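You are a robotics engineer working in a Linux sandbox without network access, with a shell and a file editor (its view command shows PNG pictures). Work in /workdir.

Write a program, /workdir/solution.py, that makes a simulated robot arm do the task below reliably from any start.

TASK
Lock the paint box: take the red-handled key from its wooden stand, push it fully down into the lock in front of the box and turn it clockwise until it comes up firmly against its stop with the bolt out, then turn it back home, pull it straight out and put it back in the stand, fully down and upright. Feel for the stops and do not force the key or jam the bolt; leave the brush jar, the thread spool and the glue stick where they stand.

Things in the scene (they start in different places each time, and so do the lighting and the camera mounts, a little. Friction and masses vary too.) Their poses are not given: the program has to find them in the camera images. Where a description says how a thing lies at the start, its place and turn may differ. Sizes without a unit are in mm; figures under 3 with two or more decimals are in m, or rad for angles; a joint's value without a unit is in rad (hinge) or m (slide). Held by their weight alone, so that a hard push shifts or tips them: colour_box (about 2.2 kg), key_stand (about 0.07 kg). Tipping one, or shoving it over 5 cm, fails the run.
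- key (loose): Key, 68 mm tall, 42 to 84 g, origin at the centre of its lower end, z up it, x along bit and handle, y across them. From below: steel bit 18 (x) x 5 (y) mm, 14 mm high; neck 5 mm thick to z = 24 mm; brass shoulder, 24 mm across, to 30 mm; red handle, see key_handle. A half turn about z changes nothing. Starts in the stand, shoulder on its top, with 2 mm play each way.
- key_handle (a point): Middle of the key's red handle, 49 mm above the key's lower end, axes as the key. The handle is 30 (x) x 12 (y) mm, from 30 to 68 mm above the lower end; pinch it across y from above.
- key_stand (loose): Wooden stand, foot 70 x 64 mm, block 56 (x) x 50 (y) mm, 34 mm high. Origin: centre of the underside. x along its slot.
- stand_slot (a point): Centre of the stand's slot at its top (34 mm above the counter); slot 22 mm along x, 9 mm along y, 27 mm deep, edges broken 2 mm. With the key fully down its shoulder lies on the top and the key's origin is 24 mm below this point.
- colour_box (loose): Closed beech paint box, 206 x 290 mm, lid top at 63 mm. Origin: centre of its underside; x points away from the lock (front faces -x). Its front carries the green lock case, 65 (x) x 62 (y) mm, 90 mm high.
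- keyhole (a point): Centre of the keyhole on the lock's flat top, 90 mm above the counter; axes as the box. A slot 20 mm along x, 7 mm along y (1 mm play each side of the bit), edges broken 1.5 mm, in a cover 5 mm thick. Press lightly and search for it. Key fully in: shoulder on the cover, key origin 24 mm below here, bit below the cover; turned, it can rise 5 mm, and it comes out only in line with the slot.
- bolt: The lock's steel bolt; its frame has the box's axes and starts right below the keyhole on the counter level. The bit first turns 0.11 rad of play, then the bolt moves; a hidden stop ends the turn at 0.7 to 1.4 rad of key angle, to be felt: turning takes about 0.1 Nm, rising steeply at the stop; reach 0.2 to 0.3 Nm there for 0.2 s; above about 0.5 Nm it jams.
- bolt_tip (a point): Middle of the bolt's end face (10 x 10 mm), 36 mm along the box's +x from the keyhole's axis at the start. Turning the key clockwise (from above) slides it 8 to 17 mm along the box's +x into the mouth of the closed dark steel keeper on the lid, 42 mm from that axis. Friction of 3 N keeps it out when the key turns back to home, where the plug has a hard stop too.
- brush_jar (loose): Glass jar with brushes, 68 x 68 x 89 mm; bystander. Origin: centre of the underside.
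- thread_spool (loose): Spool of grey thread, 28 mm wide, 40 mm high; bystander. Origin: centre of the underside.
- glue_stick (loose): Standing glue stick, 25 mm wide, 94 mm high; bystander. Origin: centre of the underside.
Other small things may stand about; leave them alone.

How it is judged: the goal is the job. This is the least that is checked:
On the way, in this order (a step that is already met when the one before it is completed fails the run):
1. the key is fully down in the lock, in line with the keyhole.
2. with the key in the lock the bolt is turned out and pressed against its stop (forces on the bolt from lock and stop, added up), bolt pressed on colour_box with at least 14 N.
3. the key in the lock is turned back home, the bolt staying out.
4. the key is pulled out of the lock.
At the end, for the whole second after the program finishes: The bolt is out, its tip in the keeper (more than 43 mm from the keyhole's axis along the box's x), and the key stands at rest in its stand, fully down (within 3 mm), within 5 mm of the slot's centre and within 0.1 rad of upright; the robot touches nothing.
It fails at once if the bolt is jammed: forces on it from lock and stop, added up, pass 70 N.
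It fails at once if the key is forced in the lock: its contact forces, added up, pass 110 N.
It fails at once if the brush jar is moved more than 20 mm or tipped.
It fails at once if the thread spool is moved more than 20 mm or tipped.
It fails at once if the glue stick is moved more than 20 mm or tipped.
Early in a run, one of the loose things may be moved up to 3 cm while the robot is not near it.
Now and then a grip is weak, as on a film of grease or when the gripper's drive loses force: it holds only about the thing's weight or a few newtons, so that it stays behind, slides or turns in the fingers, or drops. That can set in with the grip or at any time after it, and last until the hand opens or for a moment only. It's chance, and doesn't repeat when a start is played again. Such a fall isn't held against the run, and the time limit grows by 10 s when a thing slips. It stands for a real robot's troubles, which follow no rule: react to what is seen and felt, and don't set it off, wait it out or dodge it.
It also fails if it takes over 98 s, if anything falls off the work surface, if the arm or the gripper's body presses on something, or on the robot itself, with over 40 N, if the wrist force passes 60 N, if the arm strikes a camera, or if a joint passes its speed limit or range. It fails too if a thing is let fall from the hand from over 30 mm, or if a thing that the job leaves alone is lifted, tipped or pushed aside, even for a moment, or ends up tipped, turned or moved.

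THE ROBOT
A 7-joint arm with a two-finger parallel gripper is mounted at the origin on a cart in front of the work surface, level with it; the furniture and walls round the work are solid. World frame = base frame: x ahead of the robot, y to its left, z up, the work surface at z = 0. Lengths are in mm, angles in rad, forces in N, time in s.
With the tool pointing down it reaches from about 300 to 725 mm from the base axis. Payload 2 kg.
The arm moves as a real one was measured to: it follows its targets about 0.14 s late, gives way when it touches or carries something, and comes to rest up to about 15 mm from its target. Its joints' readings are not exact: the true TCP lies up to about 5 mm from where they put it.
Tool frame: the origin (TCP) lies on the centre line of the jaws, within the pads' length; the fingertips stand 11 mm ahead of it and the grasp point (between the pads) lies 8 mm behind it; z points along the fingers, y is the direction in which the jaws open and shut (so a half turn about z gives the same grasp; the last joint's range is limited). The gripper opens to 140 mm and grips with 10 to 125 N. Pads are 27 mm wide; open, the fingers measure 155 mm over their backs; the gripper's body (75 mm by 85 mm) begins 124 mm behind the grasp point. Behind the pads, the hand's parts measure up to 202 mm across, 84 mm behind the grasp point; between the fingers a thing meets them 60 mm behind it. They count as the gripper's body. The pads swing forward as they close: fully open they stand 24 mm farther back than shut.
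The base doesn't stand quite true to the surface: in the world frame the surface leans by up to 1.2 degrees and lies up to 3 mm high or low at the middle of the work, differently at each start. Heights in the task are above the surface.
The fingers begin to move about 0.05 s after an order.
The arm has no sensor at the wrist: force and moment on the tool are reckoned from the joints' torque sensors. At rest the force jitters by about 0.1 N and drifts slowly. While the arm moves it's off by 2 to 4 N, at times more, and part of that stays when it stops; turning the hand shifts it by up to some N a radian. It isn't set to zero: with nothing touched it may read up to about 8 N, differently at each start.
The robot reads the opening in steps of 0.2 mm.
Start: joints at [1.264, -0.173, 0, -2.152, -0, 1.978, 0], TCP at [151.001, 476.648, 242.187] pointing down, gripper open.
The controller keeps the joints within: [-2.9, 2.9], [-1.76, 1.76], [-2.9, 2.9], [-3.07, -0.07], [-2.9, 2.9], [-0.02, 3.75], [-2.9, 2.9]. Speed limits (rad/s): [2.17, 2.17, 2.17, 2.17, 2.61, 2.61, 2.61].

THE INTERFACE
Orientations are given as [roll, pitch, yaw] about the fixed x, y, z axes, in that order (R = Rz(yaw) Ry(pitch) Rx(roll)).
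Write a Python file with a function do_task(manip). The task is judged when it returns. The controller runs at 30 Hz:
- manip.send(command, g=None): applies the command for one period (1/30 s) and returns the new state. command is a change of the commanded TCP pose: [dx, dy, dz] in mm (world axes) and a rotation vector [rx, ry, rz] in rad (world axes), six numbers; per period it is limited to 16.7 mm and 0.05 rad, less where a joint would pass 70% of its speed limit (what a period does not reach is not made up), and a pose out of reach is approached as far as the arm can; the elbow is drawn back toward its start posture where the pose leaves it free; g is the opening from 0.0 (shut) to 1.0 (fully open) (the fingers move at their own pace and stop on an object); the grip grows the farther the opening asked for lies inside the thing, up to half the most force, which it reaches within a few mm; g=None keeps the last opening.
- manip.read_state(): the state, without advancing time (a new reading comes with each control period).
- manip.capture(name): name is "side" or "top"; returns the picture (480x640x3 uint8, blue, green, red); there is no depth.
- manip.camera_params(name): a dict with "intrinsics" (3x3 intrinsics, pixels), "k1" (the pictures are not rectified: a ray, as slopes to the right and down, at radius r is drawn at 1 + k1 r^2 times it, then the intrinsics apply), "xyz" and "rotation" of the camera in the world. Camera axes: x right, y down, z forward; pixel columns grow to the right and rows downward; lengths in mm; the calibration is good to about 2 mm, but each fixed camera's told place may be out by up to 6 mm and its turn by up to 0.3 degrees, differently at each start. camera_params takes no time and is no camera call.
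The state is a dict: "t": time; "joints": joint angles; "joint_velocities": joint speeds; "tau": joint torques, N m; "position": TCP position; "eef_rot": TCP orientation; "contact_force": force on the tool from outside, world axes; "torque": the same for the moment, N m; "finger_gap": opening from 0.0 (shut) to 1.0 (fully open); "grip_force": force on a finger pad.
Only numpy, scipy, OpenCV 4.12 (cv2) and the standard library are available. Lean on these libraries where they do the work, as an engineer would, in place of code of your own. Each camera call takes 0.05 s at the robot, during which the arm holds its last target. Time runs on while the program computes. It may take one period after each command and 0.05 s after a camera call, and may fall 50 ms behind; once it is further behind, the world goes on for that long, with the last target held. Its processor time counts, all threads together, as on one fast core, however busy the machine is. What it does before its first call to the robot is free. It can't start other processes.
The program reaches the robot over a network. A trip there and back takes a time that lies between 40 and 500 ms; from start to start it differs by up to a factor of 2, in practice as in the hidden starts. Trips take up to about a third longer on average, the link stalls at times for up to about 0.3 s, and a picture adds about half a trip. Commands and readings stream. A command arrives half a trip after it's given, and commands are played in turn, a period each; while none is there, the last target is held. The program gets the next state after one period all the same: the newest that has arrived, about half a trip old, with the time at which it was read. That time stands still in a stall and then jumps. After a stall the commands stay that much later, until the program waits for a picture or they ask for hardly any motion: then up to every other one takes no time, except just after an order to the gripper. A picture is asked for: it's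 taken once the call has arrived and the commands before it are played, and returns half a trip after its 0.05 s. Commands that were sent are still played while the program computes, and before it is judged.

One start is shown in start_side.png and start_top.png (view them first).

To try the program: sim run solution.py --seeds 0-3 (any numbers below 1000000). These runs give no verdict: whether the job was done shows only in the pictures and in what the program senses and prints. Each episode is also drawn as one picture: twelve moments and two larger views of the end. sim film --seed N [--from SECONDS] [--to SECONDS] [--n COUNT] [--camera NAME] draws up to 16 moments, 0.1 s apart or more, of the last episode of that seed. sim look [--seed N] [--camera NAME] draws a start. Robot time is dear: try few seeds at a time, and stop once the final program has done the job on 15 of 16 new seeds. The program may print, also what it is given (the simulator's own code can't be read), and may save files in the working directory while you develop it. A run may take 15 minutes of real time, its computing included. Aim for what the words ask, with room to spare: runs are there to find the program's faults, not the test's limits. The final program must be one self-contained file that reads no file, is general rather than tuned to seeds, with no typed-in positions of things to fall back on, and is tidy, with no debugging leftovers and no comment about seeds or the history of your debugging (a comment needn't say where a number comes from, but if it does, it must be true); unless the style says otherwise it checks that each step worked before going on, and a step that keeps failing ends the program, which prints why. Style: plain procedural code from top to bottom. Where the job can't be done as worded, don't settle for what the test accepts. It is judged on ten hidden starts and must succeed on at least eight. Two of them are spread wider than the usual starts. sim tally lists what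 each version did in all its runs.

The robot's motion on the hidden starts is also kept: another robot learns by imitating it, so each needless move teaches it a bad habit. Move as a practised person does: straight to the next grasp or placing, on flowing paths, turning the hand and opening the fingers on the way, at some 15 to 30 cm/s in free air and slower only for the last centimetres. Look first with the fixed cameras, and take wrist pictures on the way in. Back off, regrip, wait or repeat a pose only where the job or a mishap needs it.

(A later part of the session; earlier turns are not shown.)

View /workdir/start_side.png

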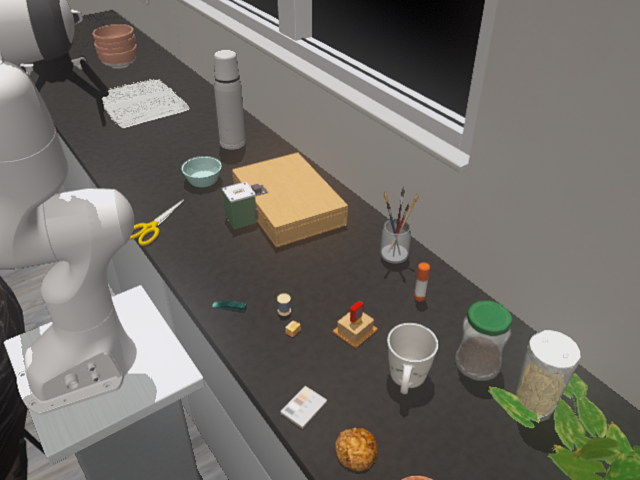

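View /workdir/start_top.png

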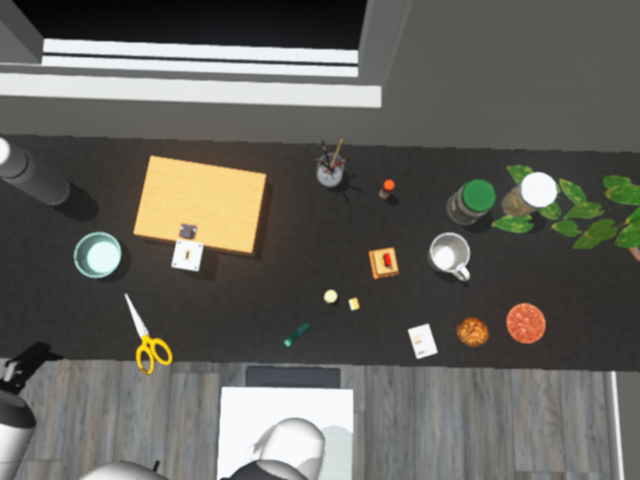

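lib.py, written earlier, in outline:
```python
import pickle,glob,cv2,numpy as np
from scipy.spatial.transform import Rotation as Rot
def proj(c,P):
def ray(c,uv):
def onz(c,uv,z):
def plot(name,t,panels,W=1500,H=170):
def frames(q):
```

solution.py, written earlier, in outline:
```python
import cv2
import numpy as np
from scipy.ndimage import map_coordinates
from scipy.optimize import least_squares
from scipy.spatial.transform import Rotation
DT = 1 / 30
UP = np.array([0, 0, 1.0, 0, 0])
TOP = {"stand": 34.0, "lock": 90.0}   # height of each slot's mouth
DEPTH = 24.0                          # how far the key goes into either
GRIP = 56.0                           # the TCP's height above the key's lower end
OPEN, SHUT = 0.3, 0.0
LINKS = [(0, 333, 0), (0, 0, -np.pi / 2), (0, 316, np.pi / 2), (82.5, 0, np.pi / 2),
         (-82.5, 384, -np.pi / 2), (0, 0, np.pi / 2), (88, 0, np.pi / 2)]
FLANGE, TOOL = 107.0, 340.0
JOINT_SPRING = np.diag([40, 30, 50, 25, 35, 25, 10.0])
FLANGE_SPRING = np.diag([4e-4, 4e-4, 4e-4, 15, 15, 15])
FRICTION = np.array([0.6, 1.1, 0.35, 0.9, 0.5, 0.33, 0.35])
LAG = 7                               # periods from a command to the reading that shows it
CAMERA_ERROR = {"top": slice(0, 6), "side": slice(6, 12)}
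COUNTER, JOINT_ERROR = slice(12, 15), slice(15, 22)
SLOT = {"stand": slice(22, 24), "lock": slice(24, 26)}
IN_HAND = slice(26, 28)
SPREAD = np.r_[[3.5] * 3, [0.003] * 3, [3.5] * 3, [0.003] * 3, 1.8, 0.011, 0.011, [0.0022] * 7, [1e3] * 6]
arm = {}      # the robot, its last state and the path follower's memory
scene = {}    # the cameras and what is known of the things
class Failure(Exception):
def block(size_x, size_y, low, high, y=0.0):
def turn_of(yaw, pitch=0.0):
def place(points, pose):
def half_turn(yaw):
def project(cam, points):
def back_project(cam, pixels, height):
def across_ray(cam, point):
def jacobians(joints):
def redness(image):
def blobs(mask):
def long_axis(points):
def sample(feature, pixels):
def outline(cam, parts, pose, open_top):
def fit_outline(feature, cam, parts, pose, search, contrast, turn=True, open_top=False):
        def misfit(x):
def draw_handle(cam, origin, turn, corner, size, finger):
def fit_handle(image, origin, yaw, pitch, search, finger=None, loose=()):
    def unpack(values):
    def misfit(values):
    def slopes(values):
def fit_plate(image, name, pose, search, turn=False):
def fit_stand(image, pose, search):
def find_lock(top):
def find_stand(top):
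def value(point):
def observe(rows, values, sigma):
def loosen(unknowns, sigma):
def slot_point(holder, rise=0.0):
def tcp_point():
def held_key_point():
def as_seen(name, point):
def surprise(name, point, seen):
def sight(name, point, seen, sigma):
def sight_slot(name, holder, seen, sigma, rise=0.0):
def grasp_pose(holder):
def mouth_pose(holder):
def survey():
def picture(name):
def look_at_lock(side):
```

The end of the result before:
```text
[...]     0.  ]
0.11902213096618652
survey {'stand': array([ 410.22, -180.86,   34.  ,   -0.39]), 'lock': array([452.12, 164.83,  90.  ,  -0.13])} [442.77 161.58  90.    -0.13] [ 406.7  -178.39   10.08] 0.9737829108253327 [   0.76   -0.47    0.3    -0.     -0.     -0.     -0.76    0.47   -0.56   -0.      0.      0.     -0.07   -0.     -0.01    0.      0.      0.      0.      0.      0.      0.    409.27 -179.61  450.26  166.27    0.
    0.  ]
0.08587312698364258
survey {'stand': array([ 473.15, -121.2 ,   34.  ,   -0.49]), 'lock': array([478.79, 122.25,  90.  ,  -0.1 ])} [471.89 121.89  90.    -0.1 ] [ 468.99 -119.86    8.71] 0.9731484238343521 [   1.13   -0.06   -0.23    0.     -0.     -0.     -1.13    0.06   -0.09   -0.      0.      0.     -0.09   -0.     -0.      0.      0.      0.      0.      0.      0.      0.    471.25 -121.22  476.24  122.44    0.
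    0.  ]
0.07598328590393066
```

```bash
cd /workdir; cat > run.sh <<'E'
cat solution.py wrap.txt > dev.py; sim run dev.py --seeds $1
E
cat > pl.py <<'E'
from lib import *
import sys
log,pics,cams=pickle.load(open('data/r%s.pkl'%sys.argv[1],'rb'))
t=np.array([l[3]['t'] for l in log]);C=np.array([l[0] for l in log]);g=lambda k:np.array([l[3][k] for l in log])
a,b=(float(x) for x in sys.argv[2:4]) if len(sys.argv)>2 else (0,999)
m=(t>a)&(t<b);P=g('position');E=g('eef_rot');Tz=g('torque')[:,2];act=-g('tau')[:,6]+Tz
Cl=np.roll(C,6,0)
plot('p.png',t[m],[('xy err',(P-Cl[:,:3])[m,:2].clip(-8,8)),('z',np.c_[P[m,2],C[m,2]]),('F',g('contact_force')[m]),('yaw',np.c_[E[m,2],C[m,3]]),('Tz',Tz[m]),('act',act[m]),('gap',(g('finger_gap')[m]*140).clip(0,20)),('grip',g('grip_force')[m])],H=150)
ims=[]
for n,im,s in pics[2:]:
    if n=='side':
        u,v=proj(cams[n],s['position']-[0,0,30]).astype(int);x=cv2.resize(cv2.getRectSubPix(im,(70,70),(int(u),int(v))),None,fx=4,fy=4,interpolation=cv2.INTER_CUBIC);cv2.putText(x,'%.1f'%s['t'],(3,14),0,.5,(0,255,0));ims.append(x)
while len(ims)%5: ims.append(ims[0]*0)
cv2.imwrite('z.png',np.vstack([np.hstack(ims[i:i+5]) for i in range(0,len(ims),5)]))
E
sh run.sh 0
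```

```text
seed 0: ran (45.71 s, 0.31 s of it while the program computed)
  peaks (forces smoothed over 0.04 s; joint_speed as a share of its limit): {'wrist_N': 9.88, 'joint_speed': 0.36}
  printed:
    survey {'stand': array([ 491.947, -268.035,   34.   ,    0.224]), 'lock': array([476.341, 127.485,  90.   ,  -0.198])} [468.713 130.272  90.     -0.198] [ 485.283 -264.989    7.741] 0.9810926050309203 [   1.687   -0.43    -0.027   -0.      -0.002   -0.      -1.688    0.43    -0.117    0.       0.001    0.001   -0.038   -0.       0.004    0.       0.       0.       0.       0.       0.       0.
      488.166 -267.173  472.382  128.316    0.       0.   ]
      plate 13.18 1.0 0.001
      standing 0.23 -0.016 0.96
      fingers [-3.17 -1.58] 1.0
    pinch 5.9333 [ 0.84  1.04 -2.87 -0.   -0.  ] [ -1.209 -53.133] 9.455 61.92484974861145
      plate 2.88 0.76 -0.003
      held [4.53 1.85] -0.003 0.98
      met [-0.23  1.04  3.44 -0.   -0.  ]
      seat 11.0917 [ 0.19  1.09  3.33  0.   -0.  ] 6.733932366947155
      held [ 1.71 -0.9 ] 0.002 0.97
      search [-2.54 -3.26 -0.23 -0.    0.  ]
      seat 18.1333 [ -1.66   5.48 -23.59   0.    -0.02] 7.711714252418615
      held [1.01 0.02] -0.033 0.95
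    insert lock 18.3417 23.589078074184172 [-0.17  5.08  0.39]
    stop 27.6 1.1762897855126373 -0.3482925129818136
    home 35.4917 0.17007343227961505
    stand [-0.107 -1.098  0.   ] -0.010852835316169845 1.0
      held [ 0.16 -2.74] 0.028 0.99
      met [ 0.03 -1.12 -1.97  0.01  0.  ]
      seat 41.225 [ 0.23 -1.18 -2.26  0.    0.  ] 7.994760692704672
      held [ 0.52 -0.12] -0.005 0.99
      search [ 0.09  2.11  0.86 -0.    0.  ]
      seat 42.8417 [ -0.19   4.44 -24.2   -0.01  -0.01] 7.279064611197235
      held [ 0.42 -0.08] -0.007 0.98
    insert stand 43.0333 24.200015300589286 [ 0.52  4.38 -0.31]
    LOG 85382
seed 0 drawn, picture: /workdir/pics/film_16_0.png
1 run
```

```bash
cd /workdir; python3 pl.py 85382 4 50
```

View /workdir/p.png

View /workdir/z.png

View /workdir/pics/film_16_0.png

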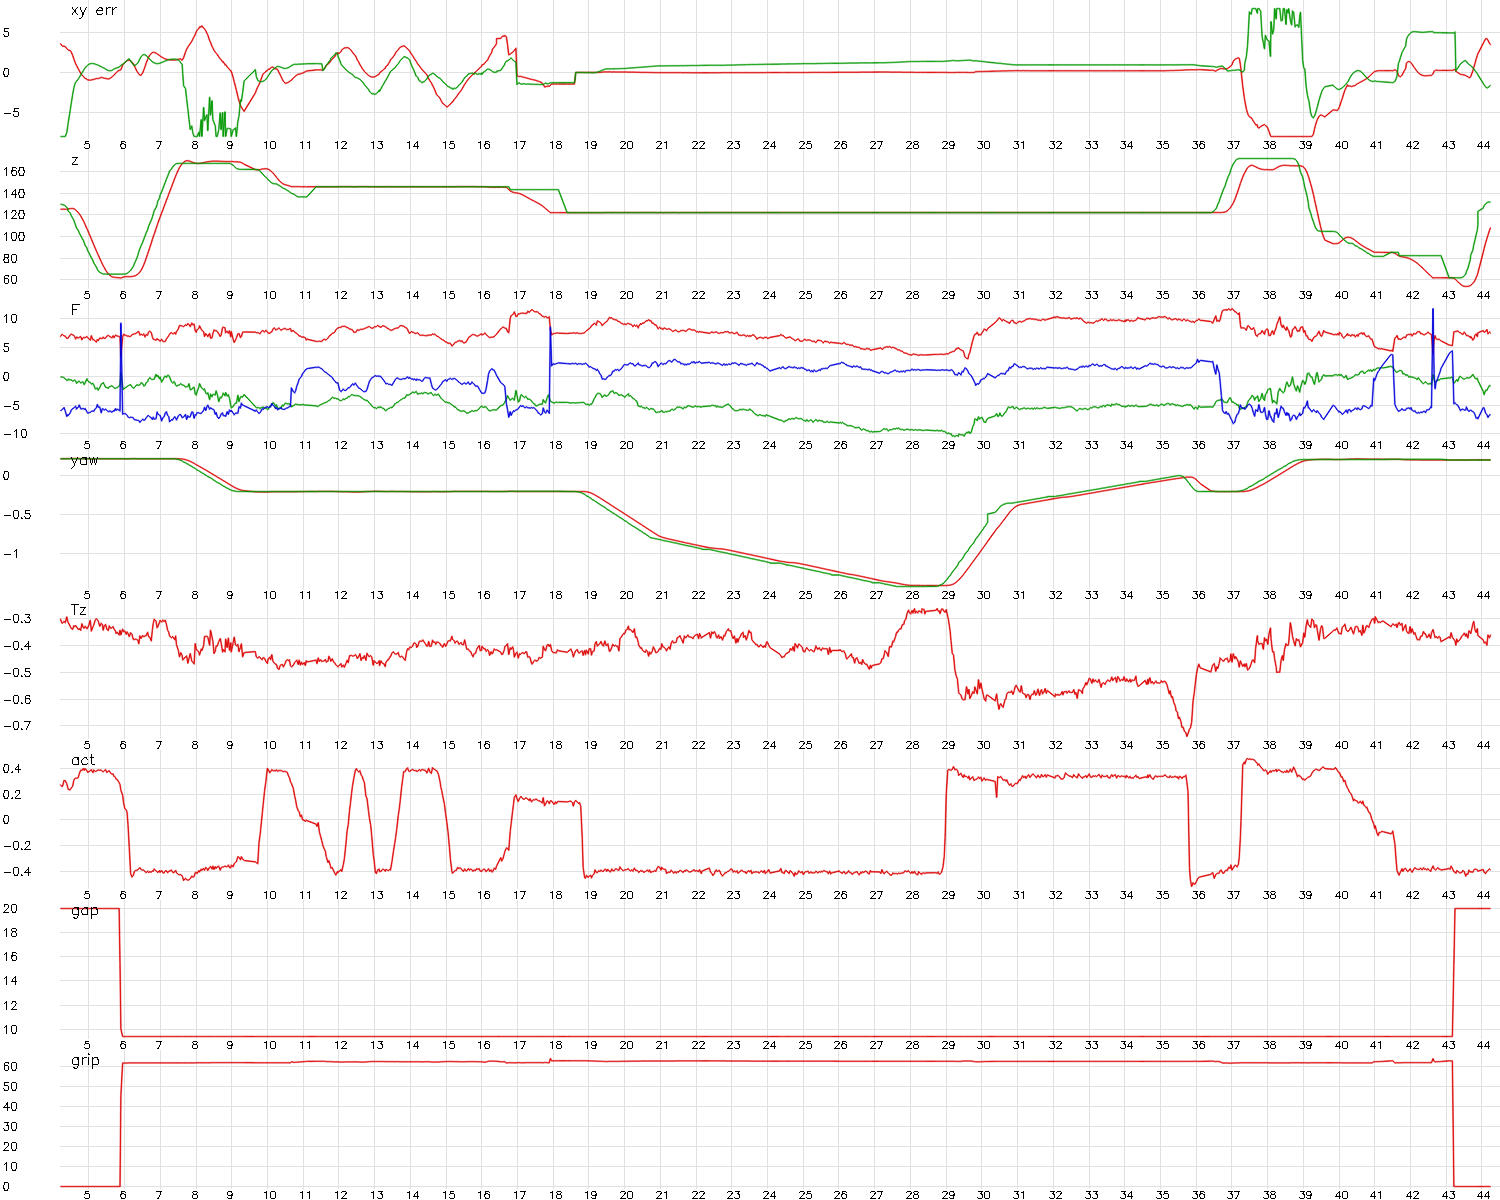

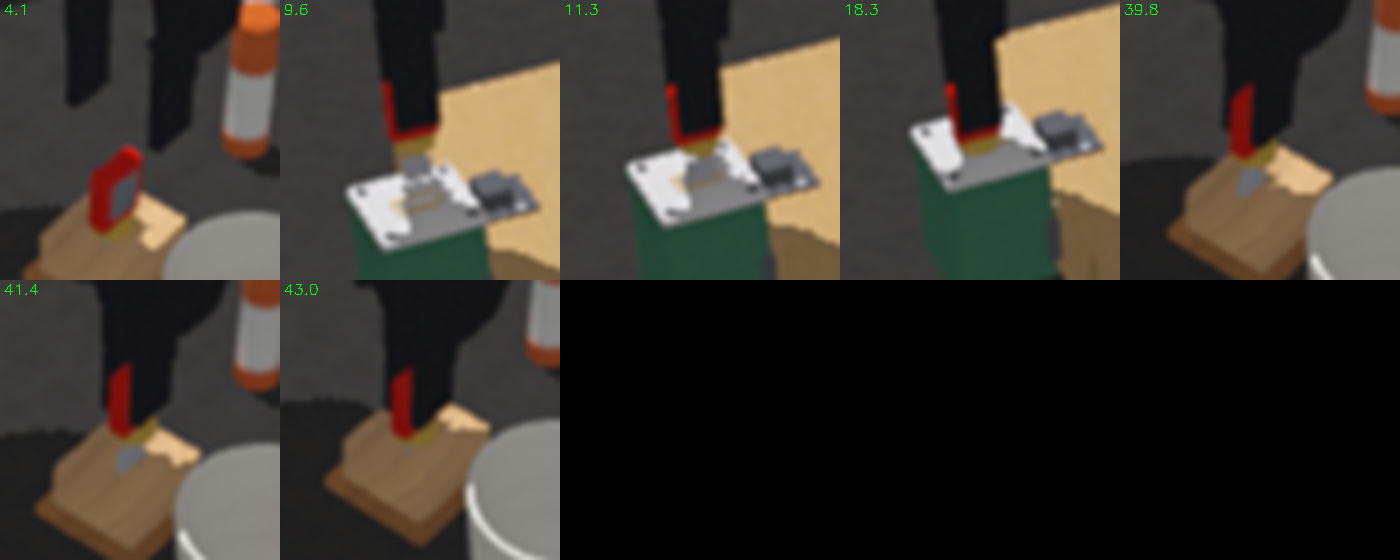

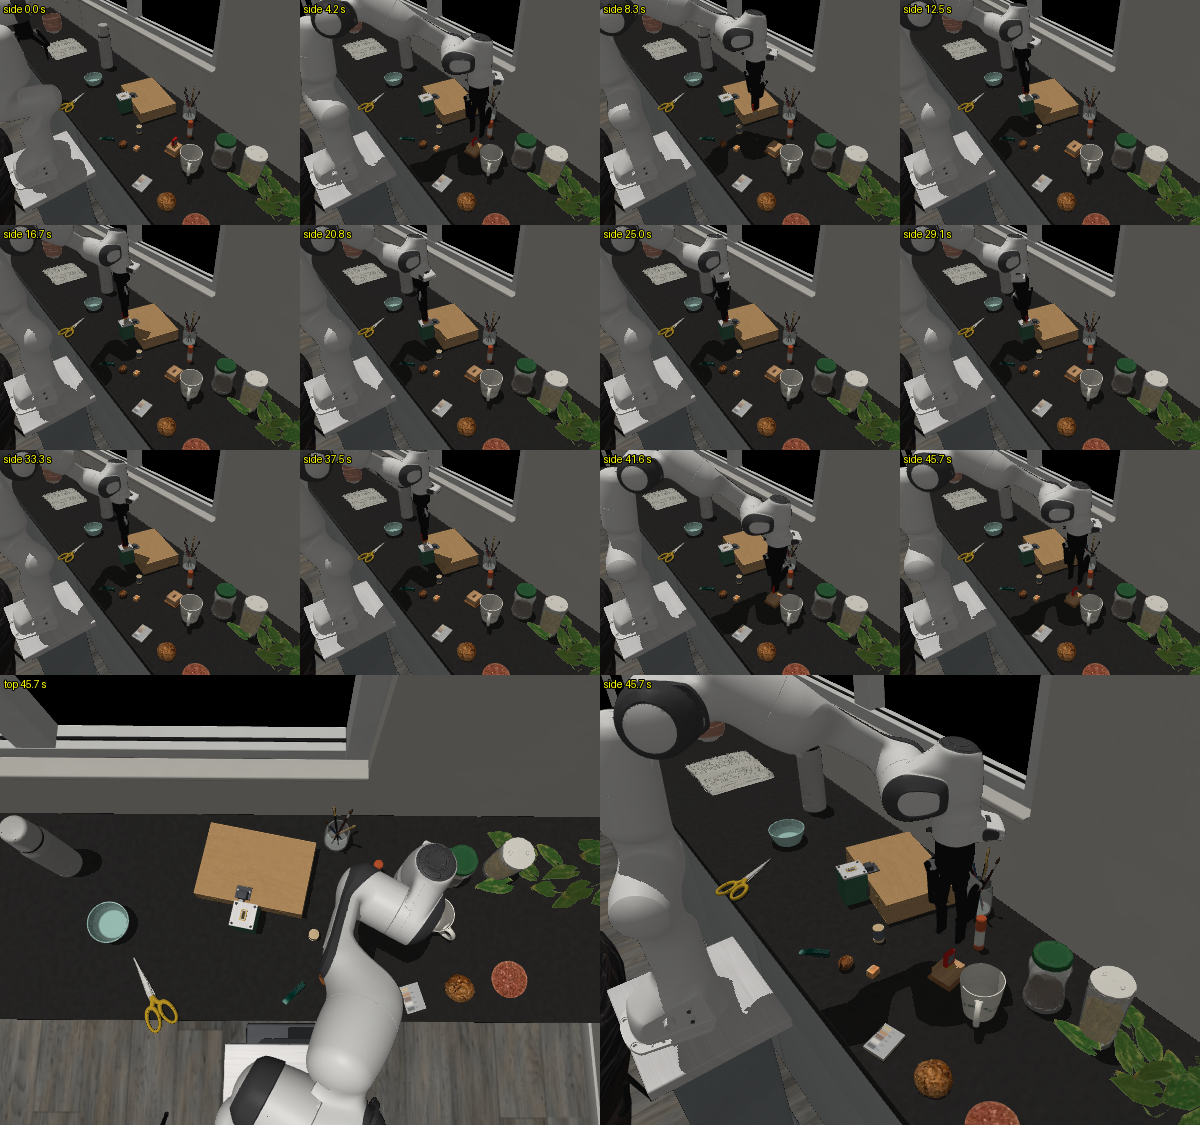

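```bash
cd /workdir; cat > an.py <<'E'
import pickle,sys,cv2,numpy as np
import solution as S
from solution import *
np.set_printoptions(suppress=True,linewidth=220,precision=2)
log,pics,cams=pickle.load(open('data/r%s.pkl'%sys.argv[1],'rb'))
for n in cams: scene[n]=dict(cams[n],R=Rotation.from_euler('xyz',cams[n]['rotation']).as_matrix())
cam=scene['side'];L=find_lock(pics[0][1]);St=find_stand(pics[0][1]);out=[]
for n,im,s in pics[1:]:
    if n!='side': continue
    p,q=fit_plate(im,'side',L,14,True);print('t %.1f'%s['t'],'tcp',s['position'],s['eef_rot'],'plate',p,'%.2f'%q)
    if s['t']<1:
        k=fit_handle(im,St[:3]-[0,0,24],St[3],0,10);print('   key',k[0],back_project(cam,project(cam,k[0]),10));continue
    tcp=s['position'];turn=turn_of(s['eef_rot'][2],s['eef_rot'][1]);ax=across_ray(cam,tcp)
    half=70*s['finger_gap']
    if half<8:
        half=5.3
        k=fit_handle(im,tcp-[0,0,54],s['eef_rot'][2],0,8,tcp+block(27,6.5,-11,60,-8.5)@turn.T)
        print('   key-tcp',ax@(k[0]-tcp),'%.2f'%k[3],'on z66',back_project(cam,project(cam,k[0]),66),'on z10',back_project(cam,project(cam,k[0]),10))
        u,v=project(cam,k[0]+[0,0,35]).astype(int);Z=10;x=cv2.resize(im[v-20:v+20,u-14:u+14],None,fx=Z,fy=Z,interpolation=cv2.INTER_NEAREST);x=(255*(x/255)**.6).astype(np.uint8)
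        for b in (block(18,5,0,14),block(30,12,30,68),np.array([[12*np.cos(a),12*np.sin(a),z] for a in np.arange(0,6.3,.4) for z in (24,30)])):
            cv2.polylines(x,[cv2.convexHull(np.int32((project(cam,k[0]+b@turn.T)-[u-14,v-20]+.5)*Z))],True,(0,255,0))
        out.append(x)
    f=[block(27,6.5,-10,25,sg*(half+3.25)) for sg in(1,-1)]
    p,q=fit_outline(-np.log(im.max(2)+5.),cam,f,np.r_[tcp,s['eef_rot'][2]],7,.12,False,True);print('   fingers-tcp',ax@(p[:3]-tcp),'%.2f'%q)
cv2.imwrite('z.png',np.hstack(out))
E
python3 an.py 85382
```

View /workdir/z.png

```text
t 0.3 tcp [151.58 476.64 242.11] [-3.14  0.    1.26] plate [468.71 130.27  90.    -0.2 ] 0.99
   key [ 485.28 -264.99    7.74] [ 483.83 -266.62   10.  ]
t 4.1 tcp [ 489.72 -276.46  126.69] [3.12 0.01 0.22] plate [471.26 112.93  90.    -0.2 ] 1.00
   fingers-tcp [-6.67 -2.55] 1.00
t 9.6 tcp [475.94 110.15 162.62] [ 3.14 -0.   -0.2 ] plate [470.32 108.29  90.    -0.2 ] 0.76
   key-tcp [  0.9  -45.84] 0.98 on z66 [503.05 167.01  66.  ] on z10 [542.76 239.55  10.  ]
   fingers-tcp [  2.21 -11.13] 0.31
t 11.3 tcp [475.   109.14 146.33] [-3.14 -0.   -0.2 ] plate [470.18 107.71  90.    -0.21] 0.73
   key-tcp [  2.17 -47.02] 0.97 on z66 [489.78 141.04  66.  ] on z10 [528.6  211.82  10.  ]
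   fingers-tcp [ 0.18 -2.71] 0.39
t 18.3 tcp [470.8  111.35 122.51] [-3.13 -0.02 -0.2 ] plate [470.2 107.9  90.   -0.2] 0.69
   key-tcp [  2.34 -46.18] 0.95 on z66 [469.49 113.64  66.  ] on z10 [506.94 182.57  10.  ]
   fingers-tcp [ 0.02 -2.39] 0.41
t 39.8 tcp [ 483.45 -270.03   93.79] [3.14 0.02 0.22] plate [471.4  112.91  90.    -0.2 ] 1.00
   key-tcp [ -6.39 -43.9 ] 0.99 on z66 [ 458.47 -291.5    66.  ] on z10 [ 495.18 -249.9    10.  ]
   fingers-tcp [-3.5  -5.58] 0.66
t 41.4 tcp [ 491.21 -268.37   85.69] [-3.14 -0.    0.22] plate [471.4  112.91  90.    -0.2 ] 1.00
   key-tcp [ -6.03 -43.2 ] 0.99 on z66 [ 461.73 -295.29   66.  ] on z10 [ 498.66 -253.95   10.  ]
   fingers-tcp [-3.15 -5.19] 0.67
t 43.0 tcp [ 491.11 -261.83   62.3 ] [-3.14 -0.01  0.21] plate [471.4  112.91  90.    -0.2 ] 1.00
   key-tcp [ -5.72 -42.85] 0.98 on z66 [ 447.34 -305.46   66.  ] on z10 [ 483.29 -264.81   10.  ]
   fingers-tcp [-3.15 -4.45] 0.71
```

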